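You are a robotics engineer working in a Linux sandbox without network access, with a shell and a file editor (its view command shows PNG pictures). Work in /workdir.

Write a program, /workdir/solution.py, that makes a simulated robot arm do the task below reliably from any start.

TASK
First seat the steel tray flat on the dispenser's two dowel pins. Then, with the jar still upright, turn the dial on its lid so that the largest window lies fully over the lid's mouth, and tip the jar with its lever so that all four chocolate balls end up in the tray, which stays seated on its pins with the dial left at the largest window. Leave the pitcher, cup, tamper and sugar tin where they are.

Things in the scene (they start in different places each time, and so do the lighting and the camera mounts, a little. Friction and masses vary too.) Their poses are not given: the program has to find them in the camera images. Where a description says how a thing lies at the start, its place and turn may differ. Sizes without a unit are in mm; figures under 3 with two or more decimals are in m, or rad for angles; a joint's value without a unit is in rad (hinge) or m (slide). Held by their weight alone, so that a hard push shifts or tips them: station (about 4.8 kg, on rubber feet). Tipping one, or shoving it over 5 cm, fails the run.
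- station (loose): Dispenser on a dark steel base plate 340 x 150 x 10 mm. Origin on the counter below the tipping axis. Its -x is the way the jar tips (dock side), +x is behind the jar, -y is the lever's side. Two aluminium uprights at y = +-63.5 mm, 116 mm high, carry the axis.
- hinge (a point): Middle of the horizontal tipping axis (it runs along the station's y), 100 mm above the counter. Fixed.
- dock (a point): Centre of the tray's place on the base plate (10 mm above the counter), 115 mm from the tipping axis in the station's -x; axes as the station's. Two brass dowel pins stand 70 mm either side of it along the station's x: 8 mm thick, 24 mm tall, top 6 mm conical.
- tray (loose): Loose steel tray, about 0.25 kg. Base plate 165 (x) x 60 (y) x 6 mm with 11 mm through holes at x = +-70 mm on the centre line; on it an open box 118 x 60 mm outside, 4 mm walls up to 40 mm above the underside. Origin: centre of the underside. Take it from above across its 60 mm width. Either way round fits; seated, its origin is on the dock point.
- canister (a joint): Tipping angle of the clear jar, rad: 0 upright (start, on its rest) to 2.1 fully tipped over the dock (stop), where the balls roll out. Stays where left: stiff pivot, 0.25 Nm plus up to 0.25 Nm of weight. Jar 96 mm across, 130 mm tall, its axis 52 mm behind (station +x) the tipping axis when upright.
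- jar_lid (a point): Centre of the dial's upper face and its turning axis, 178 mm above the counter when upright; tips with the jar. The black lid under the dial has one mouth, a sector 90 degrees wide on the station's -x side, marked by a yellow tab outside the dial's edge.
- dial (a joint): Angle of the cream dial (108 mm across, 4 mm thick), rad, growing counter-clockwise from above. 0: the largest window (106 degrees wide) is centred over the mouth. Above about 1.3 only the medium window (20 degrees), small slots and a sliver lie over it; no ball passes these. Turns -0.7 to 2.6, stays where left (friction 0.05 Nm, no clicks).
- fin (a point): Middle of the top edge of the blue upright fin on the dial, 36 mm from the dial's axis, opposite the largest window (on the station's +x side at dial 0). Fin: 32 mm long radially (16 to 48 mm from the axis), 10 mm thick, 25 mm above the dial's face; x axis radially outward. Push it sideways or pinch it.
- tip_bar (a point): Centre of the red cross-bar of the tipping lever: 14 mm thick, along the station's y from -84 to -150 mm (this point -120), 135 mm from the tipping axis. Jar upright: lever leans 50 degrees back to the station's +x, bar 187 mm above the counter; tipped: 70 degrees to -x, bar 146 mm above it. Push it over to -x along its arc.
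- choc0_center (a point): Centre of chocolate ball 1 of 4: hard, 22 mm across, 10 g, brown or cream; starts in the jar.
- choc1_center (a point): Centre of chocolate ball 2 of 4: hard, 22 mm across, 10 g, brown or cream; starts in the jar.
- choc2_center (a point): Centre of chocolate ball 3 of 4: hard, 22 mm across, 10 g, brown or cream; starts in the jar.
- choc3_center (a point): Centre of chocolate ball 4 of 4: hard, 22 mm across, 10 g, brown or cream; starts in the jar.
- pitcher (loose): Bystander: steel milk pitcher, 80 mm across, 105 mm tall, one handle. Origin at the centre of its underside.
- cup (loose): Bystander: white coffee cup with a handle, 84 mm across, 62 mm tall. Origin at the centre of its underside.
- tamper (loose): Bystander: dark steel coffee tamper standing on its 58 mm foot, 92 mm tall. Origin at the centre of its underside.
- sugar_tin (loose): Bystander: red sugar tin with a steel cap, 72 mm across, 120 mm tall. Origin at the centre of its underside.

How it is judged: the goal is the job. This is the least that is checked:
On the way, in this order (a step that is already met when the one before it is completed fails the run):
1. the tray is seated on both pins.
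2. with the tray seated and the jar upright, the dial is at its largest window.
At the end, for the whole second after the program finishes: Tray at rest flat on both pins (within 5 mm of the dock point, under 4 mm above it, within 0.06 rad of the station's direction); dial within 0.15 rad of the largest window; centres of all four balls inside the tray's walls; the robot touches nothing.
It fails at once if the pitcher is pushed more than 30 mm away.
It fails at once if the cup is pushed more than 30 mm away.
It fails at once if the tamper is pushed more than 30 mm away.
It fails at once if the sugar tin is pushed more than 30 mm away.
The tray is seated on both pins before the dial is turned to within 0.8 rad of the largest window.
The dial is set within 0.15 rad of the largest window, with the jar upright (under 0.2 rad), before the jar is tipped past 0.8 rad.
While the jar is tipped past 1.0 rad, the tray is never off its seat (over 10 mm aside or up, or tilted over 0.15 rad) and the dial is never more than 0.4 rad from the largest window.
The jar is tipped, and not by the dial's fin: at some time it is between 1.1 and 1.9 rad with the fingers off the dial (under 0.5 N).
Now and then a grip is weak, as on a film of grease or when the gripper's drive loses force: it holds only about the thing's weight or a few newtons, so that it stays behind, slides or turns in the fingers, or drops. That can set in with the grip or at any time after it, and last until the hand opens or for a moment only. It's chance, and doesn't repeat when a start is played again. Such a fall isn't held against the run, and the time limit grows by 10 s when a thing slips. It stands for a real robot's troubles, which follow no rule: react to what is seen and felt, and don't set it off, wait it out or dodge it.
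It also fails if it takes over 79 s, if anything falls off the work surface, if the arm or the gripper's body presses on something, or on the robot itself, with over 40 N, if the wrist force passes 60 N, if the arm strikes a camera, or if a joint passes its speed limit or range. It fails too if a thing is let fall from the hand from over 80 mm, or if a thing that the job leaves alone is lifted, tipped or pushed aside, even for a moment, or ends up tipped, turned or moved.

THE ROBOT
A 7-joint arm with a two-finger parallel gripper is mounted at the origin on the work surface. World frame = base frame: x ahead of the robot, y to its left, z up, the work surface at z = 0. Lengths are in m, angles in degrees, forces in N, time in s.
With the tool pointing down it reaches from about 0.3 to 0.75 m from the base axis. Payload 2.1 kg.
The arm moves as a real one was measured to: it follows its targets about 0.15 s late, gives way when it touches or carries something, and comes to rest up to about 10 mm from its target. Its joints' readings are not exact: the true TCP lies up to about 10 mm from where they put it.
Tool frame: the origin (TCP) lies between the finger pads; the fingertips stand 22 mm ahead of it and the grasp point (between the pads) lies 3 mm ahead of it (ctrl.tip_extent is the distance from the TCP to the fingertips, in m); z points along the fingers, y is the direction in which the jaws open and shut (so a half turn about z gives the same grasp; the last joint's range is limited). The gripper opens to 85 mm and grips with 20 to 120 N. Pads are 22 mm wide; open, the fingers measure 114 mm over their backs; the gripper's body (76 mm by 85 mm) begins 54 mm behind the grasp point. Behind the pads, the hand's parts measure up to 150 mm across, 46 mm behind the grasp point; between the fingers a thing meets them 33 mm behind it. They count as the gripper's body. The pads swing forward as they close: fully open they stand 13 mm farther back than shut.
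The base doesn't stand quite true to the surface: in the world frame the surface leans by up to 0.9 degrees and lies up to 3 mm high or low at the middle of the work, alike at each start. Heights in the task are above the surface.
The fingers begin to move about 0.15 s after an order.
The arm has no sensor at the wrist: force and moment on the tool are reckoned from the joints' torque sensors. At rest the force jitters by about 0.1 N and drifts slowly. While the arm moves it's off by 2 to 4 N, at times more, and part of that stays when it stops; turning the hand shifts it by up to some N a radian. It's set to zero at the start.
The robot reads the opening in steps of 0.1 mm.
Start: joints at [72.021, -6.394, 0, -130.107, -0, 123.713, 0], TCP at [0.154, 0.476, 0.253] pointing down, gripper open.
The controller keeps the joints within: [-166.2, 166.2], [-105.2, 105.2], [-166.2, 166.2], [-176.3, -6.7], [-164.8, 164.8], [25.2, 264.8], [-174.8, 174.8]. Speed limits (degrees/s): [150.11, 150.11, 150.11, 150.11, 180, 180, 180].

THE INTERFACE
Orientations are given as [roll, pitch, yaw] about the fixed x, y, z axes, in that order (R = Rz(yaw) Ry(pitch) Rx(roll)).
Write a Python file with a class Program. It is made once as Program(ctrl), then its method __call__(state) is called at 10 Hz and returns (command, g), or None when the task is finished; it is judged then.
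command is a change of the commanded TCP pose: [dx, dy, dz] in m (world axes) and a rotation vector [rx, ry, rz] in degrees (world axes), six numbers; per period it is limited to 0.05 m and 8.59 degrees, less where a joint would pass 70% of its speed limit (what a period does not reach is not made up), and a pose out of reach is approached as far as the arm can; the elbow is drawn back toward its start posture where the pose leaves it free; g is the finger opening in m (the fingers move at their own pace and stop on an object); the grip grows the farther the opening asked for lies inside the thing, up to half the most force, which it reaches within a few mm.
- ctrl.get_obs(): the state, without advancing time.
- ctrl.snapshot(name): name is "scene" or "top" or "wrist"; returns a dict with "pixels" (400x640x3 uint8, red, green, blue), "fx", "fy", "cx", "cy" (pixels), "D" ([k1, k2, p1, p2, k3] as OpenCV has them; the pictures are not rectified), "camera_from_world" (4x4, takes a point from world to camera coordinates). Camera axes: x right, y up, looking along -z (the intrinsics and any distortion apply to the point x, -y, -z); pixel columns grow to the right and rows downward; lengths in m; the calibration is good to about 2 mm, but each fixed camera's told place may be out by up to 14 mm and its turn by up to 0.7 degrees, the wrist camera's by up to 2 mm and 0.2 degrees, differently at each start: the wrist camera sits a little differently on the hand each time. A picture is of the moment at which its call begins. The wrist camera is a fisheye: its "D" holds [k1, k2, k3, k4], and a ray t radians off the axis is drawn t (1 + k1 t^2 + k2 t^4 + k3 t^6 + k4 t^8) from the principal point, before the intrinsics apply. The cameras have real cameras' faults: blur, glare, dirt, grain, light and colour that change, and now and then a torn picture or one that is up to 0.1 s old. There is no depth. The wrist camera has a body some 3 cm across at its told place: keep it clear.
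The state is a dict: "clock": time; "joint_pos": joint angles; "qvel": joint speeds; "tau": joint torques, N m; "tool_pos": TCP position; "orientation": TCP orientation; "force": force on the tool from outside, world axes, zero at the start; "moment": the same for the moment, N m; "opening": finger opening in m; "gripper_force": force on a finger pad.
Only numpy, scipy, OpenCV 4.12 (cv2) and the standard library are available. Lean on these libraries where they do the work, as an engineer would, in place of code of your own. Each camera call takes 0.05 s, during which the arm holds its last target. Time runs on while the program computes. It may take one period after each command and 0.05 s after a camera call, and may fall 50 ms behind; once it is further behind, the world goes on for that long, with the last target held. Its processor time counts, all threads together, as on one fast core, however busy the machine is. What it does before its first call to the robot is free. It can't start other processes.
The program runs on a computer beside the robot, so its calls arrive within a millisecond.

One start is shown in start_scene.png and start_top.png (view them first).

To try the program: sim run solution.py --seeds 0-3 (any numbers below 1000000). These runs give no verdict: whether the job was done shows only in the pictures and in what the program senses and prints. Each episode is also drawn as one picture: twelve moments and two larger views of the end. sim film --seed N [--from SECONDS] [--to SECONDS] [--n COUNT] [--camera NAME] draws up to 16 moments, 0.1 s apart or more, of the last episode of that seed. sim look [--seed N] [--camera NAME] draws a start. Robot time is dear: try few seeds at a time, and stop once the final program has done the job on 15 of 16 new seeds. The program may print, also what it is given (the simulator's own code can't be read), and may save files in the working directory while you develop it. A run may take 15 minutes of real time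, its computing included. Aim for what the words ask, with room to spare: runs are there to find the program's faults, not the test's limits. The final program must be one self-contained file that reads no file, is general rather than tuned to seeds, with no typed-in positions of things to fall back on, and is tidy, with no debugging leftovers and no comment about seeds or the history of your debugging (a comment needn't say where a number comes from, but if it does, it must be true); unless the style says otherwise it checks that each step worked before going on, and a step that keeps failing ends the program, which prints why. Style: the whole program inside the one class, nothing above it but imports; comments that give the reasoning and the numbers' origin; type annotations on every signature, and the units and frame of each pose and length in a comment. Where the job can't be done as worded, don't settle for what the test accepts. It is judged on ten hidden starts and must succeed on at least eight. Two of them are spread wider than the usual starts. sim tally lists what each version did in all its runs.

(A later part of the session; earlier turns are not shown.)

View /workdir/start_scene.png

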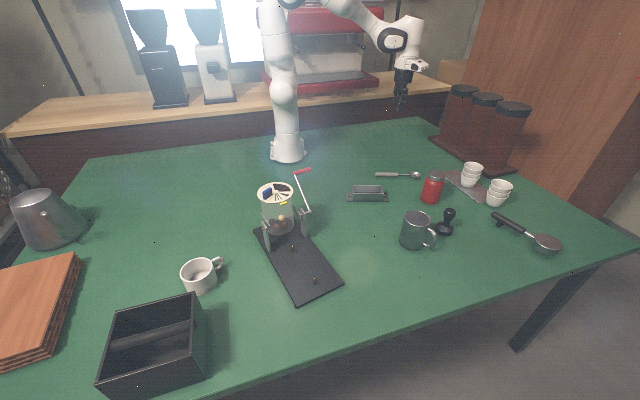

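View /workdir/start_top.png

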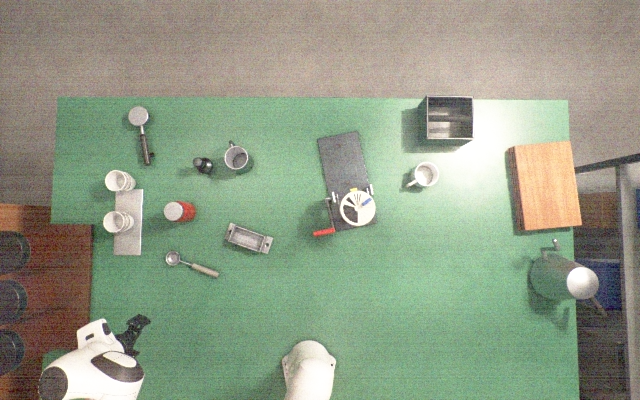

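```bash
cd /workdir; python3 show.py - t 9.5 23.5 | cut -c1-150; python3 show.py - t 28 35| awk 'NR%2'; python3 show.py - t 39.5 49 | awk 'NR%2'; sim film --seed 3 --from 43 --to 46.5 --n 16 --camera top
```

```text
9.52 [519.33 316.26  93.03] e [-0.9 -1.5 -6.4] [-0.3  0.5 -0.2] tr [-4.5 -4.   4.3] F [-0.3 -2.7 -2.1] g 74 74.0 0.0
9.62 [519.33 316.26  93.03] e [-0.1 -0.9 -8.6] [-0.1  0.3 -0.2] tr [-5.1 -2.9  5.5] F [-0.9 -3.  -1.8] g 74 74.0 0.0
9.72 [519.33 316.26  93.03] e [ 1.1 -0.  -4.3] [ 0.  -0.  -0.1] tr [-5.6 -2.4  6.1] F [-0.9 -3.3 -1.2] g 74 74.0 0.0
9.82 [519.33 316.26  93.03] e [1.1 0.8 0.1] [ 0.1 -0.1 -0.1] tr [-6.  -2.2  6.1] F [-0.6 -2.4 -2.4] g 74 74.0 0.0
9.92 [519.33 316.26  93.03] e [0.3 1.2 2.1] [ 0.1 -0.1  0. ] tr [ 1.5  2.3 -1.5] F [-1.4 -2.5 -2.1] g 74 74.0 0.0
10.02 [519.33 316.26  93.03] e [-0.3  0.8  1.9] [ 0.  -0.1  0. ] tr [ 4.8  3.6 -2.1] F [-0.6 -1.9 -1.1] g 74 74.0 0.0
10.12 [519.33 316.26  93.03] e [-0.9  0.3  1.2] [-0. -0.  0.] tr [ 6.9  4.4 -2.2] F [-1.1 -1.8 -1.8] g 74 74.0 0.0
10.22 [519.33 316.26  93.03] e [-0.8 -0.2  0.3] [-0.1  0.  -0. ] tr [ 6.5  5.2 -2.2] F [-1.  -2.6 -1.8] g 74 74.0 0.0
10.32 [519.33 316.26  93.03] e [ 0.  -0.7 -0.3] [-0.  -0.  -0.1] tr [ 3.   3.2 -1.4] F [-1.4 -2.9 -2.2] g 74 74.0 0.0
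10.42 [519.33 316.26  93.03] e [ 0.6 -0.5 -0.4] [-0.  -0.1 -0.1] tr [-1.2  1.9  1.9] F [-2.4 -2.3 -2.6] g 74 74.0 0.0
10.52 [517.67 317.96  88.36] e [ 2.6 -2.   4.4] [ 0.2  0.  -0.3] tr [ 5.4  0.6 -2.3] F [-2.8 -2.5 -1.9] g 74 74.0 0.0
10.82 [515.57 320.12  82.42] e [ 4.4 -3.9 10.3] [ 0.6  0.2 -0.4] tr [ 5.2  0.6 -2.5] F [-2.2 -2.7 -2.1] g 74 74.0 0.0
10.93 [515.47 320.22  82.14] e [ 3.6 -3.5  9.5] [ 0.5  0.3 -0.4] tr [ 2.9  4.  -3. ] F [-1.7 -2.4 -0.2] g 74 74.0 0.0
11.03 [515.47 320.22  82.14] e [ 0.8 -1.9  4.5] [ 0.2  0.3 -0.3] tr [ 2.8  4.2 -3.4] F [ 0.1 -3.8 -1.6] g 74 74.0 0.0
11.12 [515.47 320.22  82.14] e [-1.8  0.9 -1.2] [0.2 0.3 0. ] tr [4.9 0.7 0.6] F [-0.6 -2.  -1.9] g 74 74.0 0.0
11.22 [515.47 320.22  82.14] e [-1.8  1.5 -3.5] [0.3 0.3 0.1] tr [-0.7 -3.5  5.3] F [-1.1 -3.4 -1.6] g 74 74.0 0.0
11.32 [515.47 320.22  82.14] e [-0.7  0.9 -3.1] [0.2 0.1 0. ] tr [-2.7 -0.5  5.7] F [-1.  -3.2 -2.8] g 74 74.0 0.0
11.43 [515.47 320.22  82.14] e [ 0.9  0.5 -1.9] [ 0.1 -0.1 -0.1] tr [-5.7 -2.4  5.9] F [-1.9 -2.5 -2.8] g 74 74.0 0.0
11.53 [515.47 320.22  82.14] e [ 0.9  0.6 -0.6] [ 0.  -0.1 -0. ] tr [-6.  -2.5  5.9] F [-2.1 -2.4 -3.3] g 74 74.0 0.0
11.62 [515.47 320.22  82.14] e [0.8 0.5 0.5] [ 0.  -0.1 -0. ] tr [-5.1 -1.6  5.6] F [-2.2 -1.7 -2.9] g 74 74.0 0.0
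11.72 [515.47 320.22  80.56] e [0.4 0.2 2.4] [ 0. -0. -0.] tr [ 3.4  2.8 -2. ] F [-2.4 -2.4 -3.1] g 74 74.0 0.0
11.82 [515.47 320.22  76.29] e [ 0.  -0.   6.4] [-0. -0. -0.] tr [ 5.3 -0.1 -2.1] F [-2.1 -2.6 -3.1] g 74 74.0 0.0
11.93 [515.47 320.22  70.06] e [-0.5 -0.3 11.9] [-0.  0. -0.] tr [ 5.2  0.2 -2.5] F [-1.3 -1.4 -2.8] g 74 74.0 0.0
12.03 [515.47 320.22  62.6 ] e [-0.6 -0.7 16.9] [-0.1  0.  -0.1] tr [ 4.6  4.4 -3.1] F [-1.7 -2.3 -1.7] g 74 74.0 0.0
12.12 [515.47 320.22  54.65] e [-0.7 -1.5 19.3] [-0.1  0.  -0.1] tr [ 6.2  5.4 -3.7] F [-0.4 -1.8 -2.1] g 74 74.0 0.0
12.22 [515.47 320.22  46.92] e [-1.  -1.5 19.2] [-0.1  0.1 -0. ] tr [ 7.6  3.7 -4.3] F [-2.3 -3.2 -0.9] g 74 74.0 0.0
12.32 [515.47 320.22  40.14] e [-1.3 -1.4 16.9] [-0.1  0.1 -0. ] tr [ 8.5  2.7 -4.8] F [-0.4 -3.6 -1.6] g 74 74.0 0.0
12.43 [515.47 320.22  35.05] e [-1.3 -1.1 13. ] [-0.1  0.1 -0. ] tr [ 7.4  4.7 -5.1] F [-1.4 -3.9 -1. ] g 74 74.0 0.0
12.53 [515.47 320.22  32.38] e [-0.9 -0.9  7.5] [-0.1  0.  -0.1] tr [ 6.8  5.7 -5.2] F [-1.5 -0.7 -1.5] g 74 74.0 0.0
12.62 [515.47 320.22  32.14] e [-0.5 -0.3  1.2] [-0.1  0.  -0.1] tr [ 4.7  5.4 -3. ] F [-0.7 -2.7 -2.8] g 74 74.0 0.0
12.72 [515.47 320.22  32.14] e [ 0.1  0.1 -2.9] [-0.1 -0.  -0.1] tr [-5.8 -0.5  3.9] F [-1.9 -3.9 -2. ] g 74 74.0 0.0
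12.82 [515.47 320.22  32.14] e [ 0.2  0.2 -3.9] [-0.1 -0.  -0. ] tr [-5.9 -0.6  4.5] F [-2.8 -2.9 -0.5] g 74 74.0 0.0
12.93 [515.47 320.22  32.14] e [ 0.5  0.4 -3.4] [-0.1 -0.1 -0. ] tr [-6.  -0.6  5. ] F [-2.3 -3.1 -1.9] g 74 74.0 0.0
13.03 [515.47 320.22  32.14] e [ 1.   0.7 -2.1] [-0.  -0.1 -0. ] tr [-6.1 -0.7  5.3] F [-1.8 -2.2 -2.3] g 74 74.0 0.0
13.12 [515.47 320.22  32.14] e [ 1.1  0.8 -0.9] [ 0.  -0.2 -0.1] tr [-6.3 -0.8  5.4] F [-2.1 -2.7 -2.2] g 74 74.0 0.0
13.22 [515.47 320.22  32.14] e [ 0.9  0.6 -0.3] [-0.  -0.2 -0.1] tr [-6.1 -1.1  5.4] F [-1.7 -2.5 -2.4] g 50 74.0 0.0
13.32 [515.47 320.22  32.14] e [ 0.6  0.4 -0.2] [-0.  -0.1 -0.1] tr [-6.1 -1.   5.4] F [-1.9 -2.  -2.9] g 50 74.0 0.0
13.43 [515.47 320.22  32.14] e [ 0.4  0.3 -0.3] [-0.  -0.1 -0.1] tr [-6.1 -1.2  5.4] F [-1.4 -2.1 -3.2] g 50 68.3 0.0
13.53 [515.47 320.22  32.14] e [-0.4 -0.1  0.9] [-0.1  0.  -0. ] tr [-5.5 -1.9  5.4] F [ 0.2 -0.8 -4.1] g 50 59.2 66.8
13.62 [515.47 320.22  35.93] e [-1.  -0.4 -2.8] [-0.1  0.1 -0. ] tr [-5.2 -0.2  8.6] F [ 0.2 -1.1 -4.8] g 50 59.2 66.8
13.72 [515.47 320.22  44.65] e [ -1.9  -1.  -12.2] [-0.2  0.1 -0. ] tr [-4.9 -0.1  8.7] F [ 0.1 -1.2 -3.5] g 50 59.2 66.8
13.82 [515.47 320.22  54.36] e [ -1.5  -0.7 -20.9] [-0.1  0.1 -0. ] tr [-4.7  0.   9.3] F [-0.3 -1.8 -4.1] g 50 59.2 66.6
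13.93 [515.47 320.22  61.11] e [  0.1   0.3 -22.7] [ 0.1 -0.2 -0. ] tr [-4.8 -0.  10.1] F [-0.8 -1.7 -4.6] g 50 59.2 66.6
14.03 [515.47 320.22  62.14] e [  1.4   1.  -14. ] [ 0.2 -0.4 -0. ] tr [-4.8 -0.4 10.8] F [-2.1 -1.7 -5.4] g 50 59.2 66.6
14.12 [515.47 320.22  62.14] e [ 2.1  1.3 -2.4] [ 0.2 -0.4 -0. ] tr [-5.1 -0.7 10.8] F [-1.4 -2.2 -4.9] g 50 59.2 66.6
14.22 [515.47 320.22  62.14] e [2.  1.1 5.7] [ 0.1 -0.4 -0. ] tr [3.4 5.4 2.1] F [-0.2 -2.6 -3.2] g 50 59.2 66.6
14.32 [515.47 320.22  62.14] e [1.1 0.5 7.4] [ 0.1 -0.2 -0. ] tr [3.6 4.8 1. ] F [-0.4 -2.2 -4.8] g 50 59.2 66.6
14.43 [515.47 320.22  62.14] e [-0.5 -0.4  5.1] [-0. -0.  0.] tr [7.1 6.  0.2] F [-0.1 -4.7 -3.9] g 50 59.2 66.6
14.53 [515.47 320.22  62.14] e [-0.9 -0.6  1.8] [-0.1  0.   0. ] tr [ 7.2  6.1 -0.1] F [-2.2 -1.7 -3.7] g 50 59.2 66.6
14.62 [515.47 320.22  62.14] e [-0.8 -0.5 -0.7] [-0.1  0.   0. ] tr [5.4 4.7 0.5] F [-3.4 -2.5 -5.1] g 50 59.2 66.6
14.72 [515.47 320.22  62.14] e [ 0.2  0.1 -1.2] [-0.  0.  0.] tr [-3.9 -1.   8.1] F [-3.7 -1.4 -4.5] g 50 59.2 66.6
14.82 [515.47 320.22  62.14] e [ 0.9  0.6 -0.8] [ 0.  -0.1  0. ] tr [-4.8 -1.8  8.2] F [-2.8 -2.9 -4.5] g 50 59.2 66.6
14.93 [515.78 319.67  67.63] e [ 0.7  1.2 -6.2] [ 0.  -0.1 -0.1] tr [-5.8 -0.6  8.3] F [-2.9 -2.9 -4.6] g 50 59.2 66.6
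15.18 [518.08 315.62  76.  ] e [ -1.9   5.1 -13.8] [-0.  -0.  -0.8] tr [-4.5 -2.7  8.6] F [-2.6 -3.3 -5. ] g 50 59.2 63.8
15.28 [522.39 308.    77.5 ] e [ -6.1  12.7 -13.5] [-0.  -0.1 -2.2] tr [-3.8 -4.   9.2] F [-2.6 -2.5 -5.3] g 50 59.2 63.8
15.38 [528.5  297.21  77.5 ] e [-11.1  22.5  -7.8] [ 0.  -0.2 -3.7] tr [0.3 0.  8.2] F [-1.2 -2.2 -5.2] g 50 59.2 63.8
15.47 [536.18 283.65  77.5 ] e [-15.   30.7  -0. ] [-0.  -0.3 -5.3] tr [ 0.4 -0.2  8.2] F [-1.  -0.6 -6.1] g 50 59.2 63.8
15.57 [545.2  267.73  77.5 ] e [-17.5  36.    4.1] [ 0.1 -0.6 -6.9] tr [ 1.2 -1.5  8.2] F [-0.6 -2.3 -4.4] g 50 59.2 63.8
15.68 [555.33 249.85  77.5 ] e [-20.4  38.    3.7] [-0.  -0.5 -8.4] tr [6.6 1.2 1.5] F [ 0.3 -1.5 -4.1] g 50 59.2 63.8
15.78 [566.34 230.41  77.5 ] e [-23.8  40.    2.8] [-0.1 -0.3 -9.5] tr [8.3 3.2 1.5] F [-0.2 -2.2 -3.8] g 50 59.2 63.8
15.88 [578.01 209.8   77.5 ] e [-26.8  43.4   2.7] [ -0.1  -0.3 -10.3] tr [8.8 2.2 1.5] F [-2.6 -1.5 -3.4] g 50 59.2 63.8
15.97 [590.1  188.45  77.5 ] e [-28.8  46.7   2.2] [ -0.1  -0.4 -11. ] tr [ 3.8 -0.8  2.6] F [-1.2 -3.7 -4. ] g 50 59.2 63.8
16.07 [602.39 166.74  77.5 ] e [-28.6  48.5   2. ] [ -0.1  -0.5 -11.5] tr [2.6 2.  2.5] F [-1.7 -1.4 -6.6] g 50 59.2 63.8
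16.18 [614.66 145.08  77.5 ] e [-28.2  48.4   1.8] [ -0.   -0.6 -11.8] tr [2.6 2.3 2.5] F [-0.2 -2.3 -4.3] g 50 59.2 63.8
16.27 [626.67 123.88  77.5 ] e [-28.5  46.9   1.7] [ -0.1  -0.5 -11.9] tr [ 3.9 -1.4  2.6] F [-0.2 -2.8 -4. ] g 50 59.2 63.8
16.38 [638.2  103.53  77.5 ] e [-28.3  45.2   2. ] [ -0.   -0.4 -11.8] tr [ 3.9 -1.5  2.6] F [-1.  -2.9 -4.6] g 50 59.2 63.8
16.48 [649.01  84.43  77.5 ] e [-27.2  42.6   2.5] [ -0.1  -0.5 -11.3] tr [3.1 2.1 2.6] F [-0.6 -1.7 -4.7] g 50 59.2 63.8
16.57 [658.89  67.    77.5 ] e [-25.6  39.1   2.8] [ -0.2  -0.6 -10.5] tr [3.2 2.  2.6] F [-0.1 -1.3 -4.5] g 50 59.2 63.8
16.68 [667.59  51.62  77.5 ] e [-23.9  35.9   2.7] [-0.  -0.5 -9.7] tr [ 4.  -1.9  2.7] F [-1.7 -1.9 -5. ] g 50 59.2 63.8
16.77 [674.9   38.72  77.5 ] e [-21.4  31.6   2.5] [ 0.2 -0.4 -8.7] tr [ 4.  -1.9  2.7] F [-1.1 -3.  -4.1] g 50 59.2 63.8
16.88 [680.59  28.67  77.5 ] e [-17.5  24.9   2.5] [ 0.1 -0.5 -7.2] tr [3.7 1.1 2.7] F [-0.6 -2.  -3.6] g 50 59.2 63.8
16.98 [684.65  18.99  77.5 ] e [-13.4  20.2   2.4] [-0.  -0.5 -5.9] tr [3.8 1.8 2.7] F [-0.4 -2.  -4. ] g 50 59.2 63.8
17.07 [687.33   3.72  77.5 ] e [-9.6 25.4  2.1] [ 0.1 -0.4 -5.8] tr [ 4.2 -2.2  2.7] F [ 0.3 -2.2 -3.6] g 50 59.2 63.8
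17.18 [688.88 -15.57  77.5 ] e [-6.1 36.6  1.7] [ 0.4 -0.4 -6.3] tr [ 4.2 -2.3  2.7] F [ 0.6  0.  -5. ] g 50 59.2 63.8
17.27 [690.66 -38.92  77.5 ] e [-3.9 48.7  1.4] [ 0.4 -0.4 -7.2] tr [ 4.2 -2.5  2.7] F [ 0.1 -1.7 -4.9] g 50 59.2 63.8
17.38 [692.55 -63.73  77.5 ] e [-3.1 56.5  1.2] [ 0.3 -0.4 -8.1] tr [ 4.2 -2.7  2.7] F [-1.1  1.  -4.3] g 50 59.2 63.8
17.48 [694.35 -87.26  77.5 ] e [-3.2 57.2  1.3] [ 0.2 -0.3 -8.5] tr [ 4.2 -2.9  2.7] F [-0.1 -0.3 -4.7] g 50 59.2 63.8
17.57 [ 695.84 -106.76   77.73] e [-3.4 50.   1.5] [ 0.1 -0.3 -8.1] tr [ 4.1 -3.1  2.7] F [ 0.1 -0.9 -3.9] g 50 59.2 63.8
17.68 [ 696.81 -119.48   82.56] e [-3.2 36.3 -3. ] [ 0.  -0.3 -6.8] tr [4.4 0.8 2.6] F [-0.7 -1.  -3.6] g 50 59.2 63.8
17.77 [ 697.07 -122.93   85.25] e [-2.4 17.1 -5.5] [-0.1 -0.3 -4.4] tr [-1.3 -1.1  8.5] F [-0.7 -3.  -6.2] g 50 59.2 63.8
17.88 [ 697.07 -122.93   85.25] e [-1.1  2.  -4.1] [-0.  -0.3 -2.2] tr [ 2.5 -3.   4.5] F [ 0.9 -1.4 -5.2] g 50 59.2 63.8
17.98 [ 697.07 -122.93   85.25] e [ 0.1 -5.1 -0.2] [ 0.1 -0.3 -0.8] tr [ 1.1 -1.9  5.3] F [-0.3 -2.7 -4. ] g 50 59.2 63.8
18.07 [ 697.07 -122.93   85.25] e [ 1.5 -5.4  2.5] [ 0.2 -0.3  0.1] tr [-0.4 -2.7  6.2] F [ 0.1 -3.3 -4.5] g 50 59.2 63.8
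18.18 [ 697.07 -122.93   85.25] e [ 1.9 -1.7  2.6] [ 0.2 -0.2  0.7] tr [ 0.5 -0.6  6.7] F [ 1.3 -4.6 -3.9] g 50 59.2 63.8
18.27 [ 697.07 -122.93   85.25] e [2.1 1.3 2.2] [ 0.2 -0.2  1. ] tr [0.5 1.3 6.3] F [ 1.6 -3.6 -2.8] g 50 59.2 63.8
18.38 [ 697.07 -122.93   85.25] e [1.2 2.4 1.1] [ 0.2 -0.   0.9] tr [-0.2 -3.1  6.2] F [ 2.2 -3.4 -3.1] g 50 59.2 63.8
18.48 [ 697.07 -122.93   85.25] e [0.6 2.2 0.5] [0.2 0.  0.7] tr [-0.3 -3.5  6.1] F [ 2.  -4.1 -4.5] g 50 59.2 63.8
18.57 [ 697.07 -122.93   85.25] e [0.3 1.2 0.3] [0.1 0.1 0.7] tr [0.1 0.4 6. ] F [ 1.4 -3.  -4.5] g 50 59.2 63.8
18.68 [ 697.07 -122.93   85.25] e [ 0.  -0.3  0.1] [-0.   0.1  0.6] tr [0.1 0.5 6. ] F [ 0.8 -1.3 -4.8] g 50 59.2 63.8
18.77 [ 693.47 -122.15   84.79] e [ 3.6 -1.3  0.6] [-0.  -0.1  0.4] tr [-0.3 -3.1  6.1] F [ 0.7 -0.8 -4.7] g 50 59.2 63.8
19.08 [ 686.07 -120.57   82.37] e [11.1 -2.8  3. ] [ 0.  -0.5  0.1] tr [-0.6 -3.4  6. ] F [ 0.9 -0.8 -4.4] g 50 59.2 63.8
19.18 [ 679.99 -119.39   75.42] e [16.2 -3.7  9. ] [ 0.  -0.7  0. ] tr [-0.6  0.8  5.9] F [ 1.1 -2.4 -4.2] g 50 59.2 63.8
19.28 [ 679.04 -119.21   73.97] e [13.1 -3.   7.9] [-0.1 -0.4  0.1] tr [-1.3  0.9  5.8] F [ 0.8 -3.1 -2. ] g 50 59.2 63.8
19.38 [ 679.04 -119.21   73.97] e [ 6.8 -1.   3.1] [-0.   0.   0.2] tr [-1.9  1.   5.7] F [ 0.5 -3.3 -3.6] g 50 59.2 63.8
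19.48 [ 679.04 -119.21   73.97] e [ 1.5  0.3 -1.7] [0.  0.3 0.2] tr [-2.1  1.   6. ] F [-0.  -2.9 -6.1] g 50 59.2 63.8
19.58 [ 679.04 -119.21   73.97] e [-0.4  0.8 -3.4] [0.  0.2 0.2] tr [-2.3  0.9  6.6] F [ 0.9 -3.1 -4.5] g 50 59.2 63.8
19.68 [ 679.04 -119.21   73.97] e [-0.6  0.8 -2.2] [0.  0.1 0.2] tr [-4.5  0.3  8.1] F [ 1.5 -2.2 -4.1] g 50 59.2 63.8
19.78 [ 679.04 -119.21   73.97] e [-0.6  0.6 -0.4] [-0.  -0.   0.1] tr [-0.3 -0.1  3.6] F [ 0.8 -2.6 -4.3] g 50 59.2 63.8
19.88 [ 679.04 -119.21   73.97] e [-0.3 -0.1  0.7] [-0.1 -0.1  0.1] tr [1.2 0.  2. ] F [ 1.5 -0.6 -3.1] g 50 59.2 63.8
19.98 [ 679.04 -119.21   73.97] e [-0.5 -0.7  0.7] [-0.  -0.1 -0. ] tr [1.2 0.1 1.9] F [ 1.1  0.2 -2.9] g 50 59.2 63.8
20.08 [ 678.91 -118.46   73.65] e [-0.4 -1.5  1. ] [-0.  -0.1 -0.4] tr [ 3.6 -1.5  0.7] F [ 0.6  0.3 -3.2] g 50 59.2 63.8
20.40 [ 678.78 -117.71   73.34] e [-0.4 -1.9  1. ] [ 0.  -0.  -0.6] tr [ 3.5 -1.3  0.9] F [-0.3 -0.7 -3.1] g 50 59.2 63.8
20.50 [ 678.78 -117.71   73.34] e [-0.3 -1.1  0.8] [ 0.   0.  -0.3] tr [ 7.  -0.4  0.7] F [ 0.5 -1.2 -4.3] g 50 59.2 63.8
20.60 [ 678.78 -117.71   73.34] e [-0.4  0.7  0.1] [-0.  0.  0.] tr [ 3.6 -0.   1.3] F [ 0.7 -2.1 -4.2] g 50 59.2 63.8
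20.70 [ 678.78 -117.71   73.34] e [-0.4  1.4 -0.1] [0.  0.  0.1] tr [ 1.5 -0.3  1.7] F [ 0.1 -2.1 -3.5] g 50 59.2 63.8
20.80 [ 678.78 -117.71   73.34] e [-0.5  0.9 -0.1] [-0.   0.   0.1] tr [ 1.6 -0.3  1.7] F [ 0.  -2.2 -4. ] g 50 59.2 63.8
20.90 [ 678.78 -117.71   73.34] e [-0.6  0.1 -0.1] [-0.1  0.   0. ] tr [ 1.7 -0.1  1.7] F [ 0.8 -2.1 -4.2] g 50 59.2 63.8
21.00 [ 678.78 -117.71   73.34] e [-0.7 -0.5 -0.2] [-0.1  0.   0. ] tr [1.9 0.5 1.8] F [ 0.9 -1.6 -4.4] g 50 59.2 63.8
21.10 [ 678.78 -117.71   73.34] e [-0.7 -0.5 -0.1] [-0.1  0.   0. ] tr [2.2 1.4 1.8] F [ 0.7 -1.5 -4.3] g 50 59.2 63.8
21.20 [ 678.79 -117.77   70.84] e [-0.6 -0.4  2.4] [-0.1  0.   0. ] tr [ 8.1 -0.7  0.7] F [ 0.9 -1.5 -4.1] g 50 59.2 63.8
21.30 [ 678.79 -117.82   68.34] e [-0.5 -0.   5. ] [0. 0. 0.] tr [ 8.2 -0.7  0.6] F [ 0.6 -2.1 -3. ] g 50 59.2 63.8
21.40 [ 678.8  -117.88   65.84] e [-0.6  0.2  6.9] [0. 0. 0.] tr [ 7.8 -4.3  0.3] F [ 1.3 -2.8 -3.3] g 50 59.2 63.8
21.50 [ 678.8  -117.93   63.34] e [-0.5  0.2  7.3] [0.1 0.  0. ] tr [ 8.2 -1.8 -0.1] F [ 1.1 -2.1 -3.5] g 50 59.2 63.8
21.60 [ 678.8  -117.98   60.84] e [-0.8 -0.7  6.4] [-0.1  0.   0. ] tr [ 8.5 -0.6 -0.4] F [-0.6 -2.3 -3.3] g 50 59.2 63.8
21.70 [ 678.81 -118.04   58.34] e [-0.8 -1.   5.3] [-0.3  0.   0.1] tr [ 8.7  0.7 -0.5] F [ 0.7 -1.7 -2.3] g 50 59.2 63.7
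21.80 [ 678.81 -118.09   55.84] e [-0.4 -0.4  5.1] [-0.3 -0.   0.1] tr [ 8.6 -0.5 -0.6] F [ 1.  -1.2 -2.1] g 50 59.2 63.6
21.90 [ 678.82 -118.15   53.34] e [-0.4  0.3  5. ] [-0.1 -0.   0. ] tr [ 8.7 -0.5 -0.7] F [ 0.4 -1.6 -2.9] g 50 59.2 63.6
22.00 [ 678.82 -118.2    50.84] e [-0.4  0.6  5. ] [ 0. -0.  0.] tr [ 8.6 -1.8 -0.7] F [ 0.4 -1.5 -3.8] g 50 59.2 63.6
22.10 [ 678.82 -118.25   48.34] e [-0.4  0.7  5. ] [ 0. -0.  0.] tr [ 8.4 -3.6 -0.8] F [-0.5 -1.3 -3.8] g 50 59.2 63.6
22.20 [ 678.83 -118.31   45.84] e [-0.3  0.6  4.9] [ 0. -0.  0.] tr [ 8.5 -2.9 -0.8] F [ 0.1 -2.  -2.6] g 50 59.2 63.6
22.30 [ 678.83 -118.36   43.35] e [-0.4 -0.3  4.8] [-0.1  0.  -0. ] tr [ 8.9 -0.7 -0.9] F [ 1.6 -0.3 -1.9] g 50 59.2 63.7
22.40 [ 678.83 -118.42   40.85] e [-0.1 -0.2  5.1] [-0.1 -0.   0. ] tr [ 8.9 -0.7 -1. ] F [-0.6 -0.9 -2.7] g 50 59.2 63.8
22.50 [ 678.84 -118.47   38.35] e [ 0.  -0.1  6.3] [-0.1 -0.   0. ] tr [ 8.9 -0.7 -1.2] F [-2.5 -1.4  1.1] g 50 59.2 64.2
22.60 [ 678.84 -118.52   35.85] e [ 0.  -0.1  8.7] [-0.1 -0.   0. ] tr [ 8.9 -0.7 -1.9] F [-3.3 -1.   2.9] g 50 59.2 64.4
22.70 [ 678.8  -118.57   44.45] e [0. 0. 0.] [0. 0. 0.] tr [ 7.8 -0.5 -5.3] F [-3.3 -1.   5.1] g 74 59.2 63.8
22.80 [ 678.8  -118.57   44.45] e [ 0.1  0.  -0.2] [ 0. -0.  0.] tr [ 7.7 -0.4 -5.2] F [-2.4 -1.   5.2] g 74 59.2 63.8
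22.90 [ 678.8  -118.57   44.45] e [-0.   0.1 -0.7] [0. 0. 0.] tr [ 7.7 -0.4 -5.2] F [-0.5 -0.7 -0.2] g 74 65.0 0.0
23.00 [ 678.8  -118.57   44.45] e [-0.3  0.1 -2.4] [0.1 0.  0. ] tr [ 7.7 -0.4 -5.2] F [ 1.1 -1.6 -0.7] g 74 74.0 0.0
23.10 [ 678.8  -118.57   50.13] e [-0.2  0.1 -9. ] [0.1 0.  0. ] tr [-6.9  2.6  2.5] F [ 1.5 -1.6 -0.8] g 74 74.0 0.0
23.20 [ 678.8  -118.57   63.21] e [  0.1   0.1 -22. ] [0.1 0.  0. ] tr [-6.7  4.1  3.2] F [ 1.4 -0.9 -0.8] g 74 74.0 0.0
23.30 [ 678.8  -118.57   77.78] e [  0.6   0.  -35. ] [ 0.  -0.1  0. ] tr [-6.8  4.   4.3] F [ 2.1 -0.9 -2.9] g 74 74.0 0.0
23.40 [ 678.8  -118.57   87.91] e [  1.6   0.2 -37. ] [ 0.2 -0.2 -0. ] tr [-7.2  1.9  5.5] F [-0.6 -2.9 -5.6] g 74 74.0 0.0
23.50 [ 678.8  -118.57   89.45] e [  2.7   0.3 -22.4] [ 0.3 -0.4 -0.1] tr [-7.7  0.7  6.4] F [ 0.3 -2.5 -3.9] g 74 74.0 0.0
28.00 [508.12 -76.04 267.66] e [ 0.7 -0.1 -1.1] [0.2 0.1 0.4] tr [-2.3 -3.   3.1] F [-0.6 -2.9 -1.7] g 85 85.0 0.0
28.43 [507.39 -98.99 265.91] e [ 0.7 22.5  2. ] [0.4 0.1 3. ] tr [ 6.5 -6.  -0.4] F [ 0.1 -1.5 -2.1] g 34 85.0 0.0
28.62 [ 506.1  -140.09  262.77] e [ 1.1 49.1  4.2] [0.8 0.2 6.1] tr [ 6.4 -6.7 -0.5] F [ 0.2  2.6 -1. ] g 34 65.8 0.0
28.82 [ 505.53 -158.17  261.39] e [-0.2 24.3  2.2] [ 0.5 -0.   3.9] tr [ 6.  -7.5 -0.5] F [ 0.2  0.3 -2.7] g 34 35.7 0.0
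29.02 [ 505.53 -158.17  251.88] e [-0.8 -3.9  8.3] [ 0.3 -0.1  0.7] tr [ 4.1 -3.5 -1.9] F [ 0.4 -1.7 -1.1] g 34 34.0 0.0
29.23 [ 505.53 -158.17  232.71] e [ 0.2 -1.5 22.1] [0.2 0.1 0.1] tr [ 3.7 -4.3 -2.7] F [-0.8 -0.8 -1.7] g 34 34.0 0.0
29.43 [ 505.53 -158.17  217.93] e [-0.7 -0.1 18.6] [ 0.1  0.3 -0.1] tr [ 3.7 -4.1 -4. ] F [ 0.6  0.4 -0.9] g 34 34.0 0.0
29.62 [ 505.53 -158.17  216.39] e [-0.4 -0.1 -0.4] [ 0.1  0.3 -0.1] tr [-0.8  0.1  1.8] F [ 1.2  0.3 -1. ] g 34 34.0 0.0
29.82 [ 505.53 -158.17  216.39] e [ 0.7 -0.4 -4.6] [-0.   0.1 -0.1] tr [-4.4  4.2  5.1] F [-0.8 -0.4 -0.8] g 34 34.0 0.0
30.02 [ 505.53 -158.17  216.39] e [ 0.7 -0.2  0.3] [-0.1 -0.2 -0. ] tr [-1.8  2.4  3.3] F [ 0.8 -0.2 -0.4] g 34 34.0 0.0
30.23 [ 505.53 -158.17  216.39] e [0.2 0.2 1.3] [-0.1 -0.2 -0. ] tr [ 1.1  1.2 -0.4] F [ 0.4 -0.9 -0.9] g 13 34.0 0.0
30.43 [ 505.53 -158.17  216.39] e [-0.2  0.3 -0.1] [-0. -0. -0.] tr [ 0.9  0.5 -0.5] F [ 0.9 -1.9 -1.2] g 13 28.1 0.0
30.62 [ 505.53 -158.17  216.39] e [-0.2  0.3 -1.2] [ 0.   0.1 -0. ] tr [-4.3  1.9  5.6] F [-0.4 -1.2 -2.4] g 13 13.0 0.0
30.82 [ 504.57 -158.04  216.38] e [ 1.2  0.  -0.6] [-0.   0.1  1.6] tr [-1.1  0.7  3.6] F [-0.6 -0.7 -1.6] g 13 13.0 0.0
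31.02 [ 501.94 -157.54  216.35] e [ 3.1 -0.2  0.3] [-0.   0.1  5.3] tr [-2.  -2.2  3.6] F [-0.2 -0.6 -1.5] g 13 13.0 0.0
31.23 [ 498.05 -156.4   216.3 ] e [ 5.5 -1.1  0.3] [-0.1  0.   8.7] tr [-2.5 -3.8  3.6] F [ 1.7 -1.1 -1.5] g 13 13.0 0.5
31.43 [ 493.42 -154.33  216.22] e [ 7.6 -2.4  0.4] [-0.2  0.  11.5] tr [-1.6 -0.6  3.6] F [ 1.2 -1.  -1. ] g 13 13.0 0.6
31.62 [ 488.61 -151.17  216.12] e [ 8.2 -3.9  0.5] [-0.2  0.1 13.5] tr [-1.6 -0.6  3.6] F [ 2.2 -3.7 -1.7] g 13 13.0 0.7
31.82 [ 484.17 -147.    215.99] e [ 7.7 -5.4  0.6] [-0.3  0.2 14.6] tr [-1.6 -0.6  3.7] F [ 0.5 -3.8 -1.6] g 13 13.0 0.7
32.02 [ 480.54 -142.1   215.85] e [ 6.3 -6.1  0.7] [-0.3  0.2 14.9] tr [-0.4  4.   3.6] F [ 1.1 -2.5 -1.4] g 13 13.0 0.7
32.23 [ 477.98 -136.94  215.72] e [ 4.5 -6.2  0.8] [-0.3  0.2 14.3] tr [-0.7  2.9  3.5] F [ 0.9 -4.4 -1.7] g 13 13.0 0.7
32.42 [ 476.47 -132.1   215.6 ] e [ 3.  -5.9  0.9] [-0.4  0.1 12.9] tr [-6.5  3.4  4.5] F [ 0.3 -3.1 -1.5] g 13 13.0 0.7
32.62 [ 475.79 -128.11  215.5 ] e [ 1.7 -5.   1. ] [-0.3  0.1 10.6] tr [-7.2  3.5  4.7] F [ 0.3 -3.3 -2.1] g 13 13.0 0.6
32.83 [ 475.6  -125.44  215.43] e [ 0.9 -3.5  1. ] [-0.3  0.   7.5] tr [-7.1  3.8  4.7] F [ 2.  -4.  -1.4] g 13 13.0 0.6
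33.02 [ 475.59 -124.47  215.41] e [ 0.5 -1.5  1. ] [-0.3 -0.   3.5] tr [-4.4  4.9  1.9] F [ 1.  -1.6 -1.4] g 13 13.0 0.5
33.23 [ 475.59 -124.47  215.41] e [0.4 0.8 0.8] [-0.3 -0.1  0.5] tr [-0.2  1.6 -0.7] F [ 0.6 -2.5 -1.9] g 13 13.0 0.6
33.42 [ 475.59 -124.47  215.41] e [ 0.1  0.5 -0. ] [-0.1 -0.  -0.5] tr [ 0.4  0.5 -0.4] F [ 0.2 -3.9 -1.8] g 13 13.0 0.1
33.62 [ 475.59 -124.47  215.41] e [-0.2 -0.  -1. ] [-0.1  0.1 -0.6] tr [-4.8  2.2  5.8] F [-0.2 -2.6 -2.8] g 13 13.0 0.0
33.83 [ 475.59 -124.47  215.41] e [-0.  -0.1 -0.6] [-0.1  0.  -0.5] tr [-4.9  1.7  6. ] F [-0.1 -2.3 -2.8] g 34 13.0 0.0
34.02 [ 475.59 -124.47  215.41] e [0.2 0.  0.8] [-0.1 -0.1 -0.4] tr [ 0.3  0.  -0. ] F [-0.8 -1.5 -3. ] g 34 33.2 0.0
34.23 [ 475.59 -124.47  221.58] e [ 0.  -0.1 -5.4] [-0.1 -0.1 -0.2] tr [-4.7  2.8  5.6] F [ 0.4 -1.6 -2.3] g 34 34.0 0.0
34.42 [ 475.59 -124.47  246.83] e [  0.3  -0.2 -29.7] [-0.  -0.  -0.1] tr [-4.7  3.1  6.8] F [-0.2 -1.1 -3.5] g 34 34.0 0.0
34.62 [ 482.09 -124.41  251.83] e [ -4.3  -0.9 -11.5] [-0.2 -0.3 -0.3] tr [0.6 3.4 2.6] F [ 1.6 -3.1 -3.2] g 85 34.0 0.0
34.83 [ 519.14 -124.08  259.93] e [-40.8  -0.6  -1.5] [-0.8 -0.7 -1.3] tr [1.4 3.5 1.9] F [ 0.2 -1.1 -1.1] g 85 40.0 0.0
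39.54 [454.21  -6.67 191.92] e [-3.2  0.8 30.4] [0.3 0.4 0.3] tr [ 2.1 -3.1 -5.1] F [-1.7 -1.4  0.6] g 40 40.0 0.0
39.74 [454.21  -6.67 190.03] e [-4.9  0.4  2.5] [0.2 0.2 0.3] tr [ 5.6 -2.5 -4.5] F [-0.9 -0.2 -1.1] g 40 40.0 0.0
39.94 [454.21  -6.67 190.03] e [-1.5 -0.  -8.2] [0.1 0.1 0.3] tr [-5.  -1.7  5.5] F [-2.7 -1.1 -1.4] g 40 40.0 0.0
40.14 [454.21  -6.67 190.03] e [ 0.8 -0.1 -1.6] [ 0.1 -0.3  0.3] tr [-5.3 -2.   6.5] F [-1.1 -0.4 -2.8] g 40 40.0 0.0
40.34 [454.21  -6.67 190.03] e [-0.4 -0.1  1.9] [ 0.1 -0.3  0.2] tr [-0.1 -1.6 -0.4] F [-1.4 -1.  -2.8] g 40 40.0 0.0
40.54 [454.21  -6.67 190.03] e [-1.  -0.1  0.1] [ 0.  -0.1  0.1] tr [-0.1 -2.2 -0.4] F [-0.7 -1.9 -1.9] g 12 40.0 0.0
40.74 [454.21  -6.67 190.03] e [-0.6 -0.1 -1.2] [0.1 0.1 0.1] tr [-0.1 -2.3 -0.4] F [-1.8 -0.6 -1.3] g 12 19.2 0.0
40.94 [460.09  -6.22 196.82] e [-5.2 -0.5 -7.8] [0.  0.  0.1] tr [-0.1 -1.6 -0.4] F [-1.6 -1.2 -1.5] g 12 12.9 37.8
41.14 [473.15  -5.29 209.15] e [-17.8  -1.5 -19.6] [0.  0.2 0.1] tr [-0.1 -1.6 -0.4] F [-3.3 -2.3 -7.3] g 12 12.9 37.5
41.34 [487.74  -4.33 219.63] e [-25.   -2.3 -21.7] [-0.   0.7  0.1] tr [-0.1 -1.7 -0.2] F [ -1.3  -1.5 -11.4] g 12 12.7 37.2
41.54 [503.59  -3.35 228.08] e [-27.7  -2.9 -17.7] [-0.1  0.8  0.2] tr [-0.1 -1.9 -0.1] F [ -4.1  -1.5 -10. ] g 12 12.7 36.9
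41.74 [520.43  -2.38 234.34] e [-30.9  -3.5 -13.9] [-0.1  0.9  0.1] tr [-0.  -2.2  0.1] F [-7.8 -2.8 -3.5] g 12 12.7 36.9
41.94 [537.94  -1.42 238.3 ] e [-33.3  -4.   -9.4] [-0.2  1.   0.1] tr [-0.  -2.   0.2] F [-9.1 -1.3  0.6] g 12 12.7 36.9
42.14 [555.84  -0.51 239.9 ] e [-34.7  -4.3  -4.2] [-0.2  1.   0.1] tr [ 0.  -3.1  0.2] F [-7.3 -4.2 -0.5] g 12 12.7 36.1
42.34 [573.78   0.36 239.1 ] e [-35.1  -4.6   1.3] [-0.3  0.9  0.1] tr [ 0.1 -2.2  0.3] F [-6.9 -1.8 -1.6] g 12 12.7 35.8
42.54 [591.47   1.16 235.92] e [-34.2  -4.6   6.8] [-0.3  0.7  0.1] tr [ 0.1 -2.9  0.3] F [-5.7 -2.9  1.4] g 12 12.7 35.2
42.74 [605.02   1.72 231.77] e [-28.8  -4.5  10.1] [-0.3  0.5  0.1] tr [ 0.2 -2.3  0.3] F [-5.2 -3.7 -1.7] g 12 12.7 35.0
42.94 [614.63   2.11 227.84] e [-20.5  -4.2   9.3] [-0.3  0.3  0. ] tr [ 0.2 -3.7  0.3] F [-5.4 -2.8  5.2] g 12 12.7 36.7
43.14 [623.9    2.45 223.19] e [-18.3  -4.2   9.7] [-0.3  0.3  0. ] tr [ 2.4 -3.9 -0.1] F [-3.4 -2.1  5.1] g 12 12.7 37.1
43.34 [632.79   2.77 217.83] e [-18.2  -4.2  10.7] [-0.2  0.3  0. ] tr [ 6.8 -3.9 -0.9] F [-5.8 -3.1  2.5] g 12 12.7 37.3
43.54 [641.24   3.04 211.81] e [-17.1  -4.2  11.4] [-0.2  0.2 -0. ] tr [ 6.8 -4.  -0.9] F [-3.4 -0.9  4.3] g 12 12.7 37.8
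43.74 [649.21   3.28 205.16] e [-16.   -4.1  11.9] [-0.2  0.2 -0. ] tr [ 6.9 -4.  -0.9] F [-4.6 -1.6  2.7] g 12 12.7 38.4
43.94 [656.64   3.47 197.91] e [-14.9  -4.   12.6] [-0.2  0.1 -0. ] tr [ 6.9 -3.7 -0.9] F [-4.1 -2.5  1.2] g 12 12.7 38.1
44.14 [663.5    3.63 190.12] e [-13.9  -3.9  13.1] [-0.2  0.1  0. ] tr [ 6.9 -4.1 -1. ] F [-3.4 -1.5  3. ] g 12 12.7 39.1
44.34 [669.74   3.74 181.82] e [-12.9  -3.7  13.7] [-0.2  0.1  0. ] tr [ 6.9 -3.7 -1. ] F [-1.8 -1.5  3.6] g 12 12.7 39.5
44.54 [675.32   3.81 173.07] e [-11.9  -3.6  14.2] [-0.2  0.1  0. ] tr [ 6.9 -4.1 -1.1] F [-2.9 -1.1  2.1] g 12 12.7 39.9
44.74 [680.22   3.84 163.91] e [-10.6  -3.4  14.6] [-0.2  0.1  0. ] tr [ 6.9 -2.3 -1.1] F [-1.6 -1.6  3. ] g 12 12.7 40.2
44.94 [684.39   3.82 154.41] e [-9.2 -3.2 14.8] [-0.2  0.   0. ] tr [ 6.9 -4.2 -1.2] F [-1.7 -2.7  1.6] g 12 12.7 40.6
45.14 [687.83   3.76 144.61] e [-7.  -2.8 13.5] [-0.2 -0.2  0.1] tr [ 6.9 -1.9 -1.2] F [-0.3 -3.3 -0. ] g 12 12.7 40.7
45.34 [689.26   3.72 139.62] e [-4.6 -2.7  9.2] [-0.2 -0.1  0.1] tr [ 6.9 -4.1 -1.3] F [-1.7  0.2  2.1] g 12 12.7 40.9
45.54 [689.26   3.72 139.62] e [-3.6 -2.6  6.9] [-0.2 -0.   0.1] tr [ 6.9 -2.3 -1.3] F [-11.1  -0.4  10.8] g 12 12.7 41.8
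45.74 [689.26   3.72 139.62] e [-3.6 -2.6  6.9] [-0.2 -0.   0.1] tr [ 6.9 -2.2 -1.3] F [-11.2  -0.2  10.7] g 12 12.7 41.9
45.94 [689.26   3.72 139.62] e [-3.6 -2.6  6.9] [-0.2 -0.   0.1] tr [ 6.9 -2.3 -1.3] F [-11.1  -0.2  10.7] g 12 12.7 41.8
46.14 [689.26   3.72 139.62] e [-3.6 -2.6  6.9] [-0.2 -0.   0.1] tr [ 6.9 -2.5 -1.3] F [-11.2  -0.4  10.7] g 12 12.7 41.9
46.34 [689.26   3.72 139.62] e [-3.6 -2.6  6.9] [-0.2 -0.   0.1] tr [ 6.9 -2.6 -1.3] F [-11.2  -0.3  10.7] g 12 12.7 41.9
46.54 [689.26   3.72 139.62] e [-3.6 -2.6  6.9] [-0.2 -0.   0.1] tr [ 6.9 -2.6 -1.3] F [-11.1  -0.3  10.6] g 12 12.7 41.9
46.74 [689.26   3.72 139.62] e [-3.6 -2.6  6.9] [-0.2 -0.   0.1] tr [ 6.9 -2.7 -1.3] F [-11.   -0.4  10.7] g 12 12.7 41.9
47.24 [682.22   3.84 159.61] e [  3.4  -2.7 -13. ] [-0.2 -0.   0.1] tr [-8.7  1.5  4.6] F [-9.  -0.4  8.3] g 12 12.7 41.8
47.44 [684.48   1.14 149.98] e [0. 0. 0.] [0. 0. 0.] tr [-8.6 -0.   4.6] F [-0.2 -2.  -7. ] g 12 12.7 40.5
47.64 [684.48   1.14 149.98] e [-4.3 -0.3  8.9] [-0.  0.  0.] tr [-8.6 -0.2  4.5] F [ 5.  -2.1 -0.9] g 12 12.7 40.8
47.99 [684.48   1.14 149.98] e [-4.3 -0.3  8.8] [-0. -0.  0.] tr [-8.6 -0.2  4.5] F [ 4.5 -2.3 -1.3] g 40 12.7 40.7
48.19 [684.48   1.14 149.98] e [-7.4 -0.2  5.4] [-0.   0.4  0. ] tr [-8.6 -0.6  4.6] F [-0.1 -1.1 -2.5] g 40 33.5 0.0
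48.39 [684.48   1.14 156.53] e [-8.7 -0.2 -2.6] [-0.   0.6  0. ] tr [-3.8  1.3  4.7] F [ 1.4 -0.1 -1.3] g 40 40.0 0.0
48.59 [684.48   1.14 191.96] e [ -6.9  -0.3 -36. ] [-0.   0.4  0. ] tr [-2.   1.8  4.9] F [-0.4 -0.1 -2.2] g 40 40.0 0.0
48.79 [684.48   1.14 219.36] e [  3.8   0.  -38.8] [ 0.1 -0.8 -0. ] tr [-2.2 -0.   6.2] F [ 0.2  1.2 -3.7] g 40 40.0 0.0
48.99 [684.48   1.14 226.03] e [ 4.2 -0.3 -5.1] [ 0.1 -0.9 -0. ] tr [-3.4 -2.9  6.2] F [ 1.7 -1.8 -1. ] g 85 40.0 0.0
picture: /workdir/pics/part_0_3.png
```

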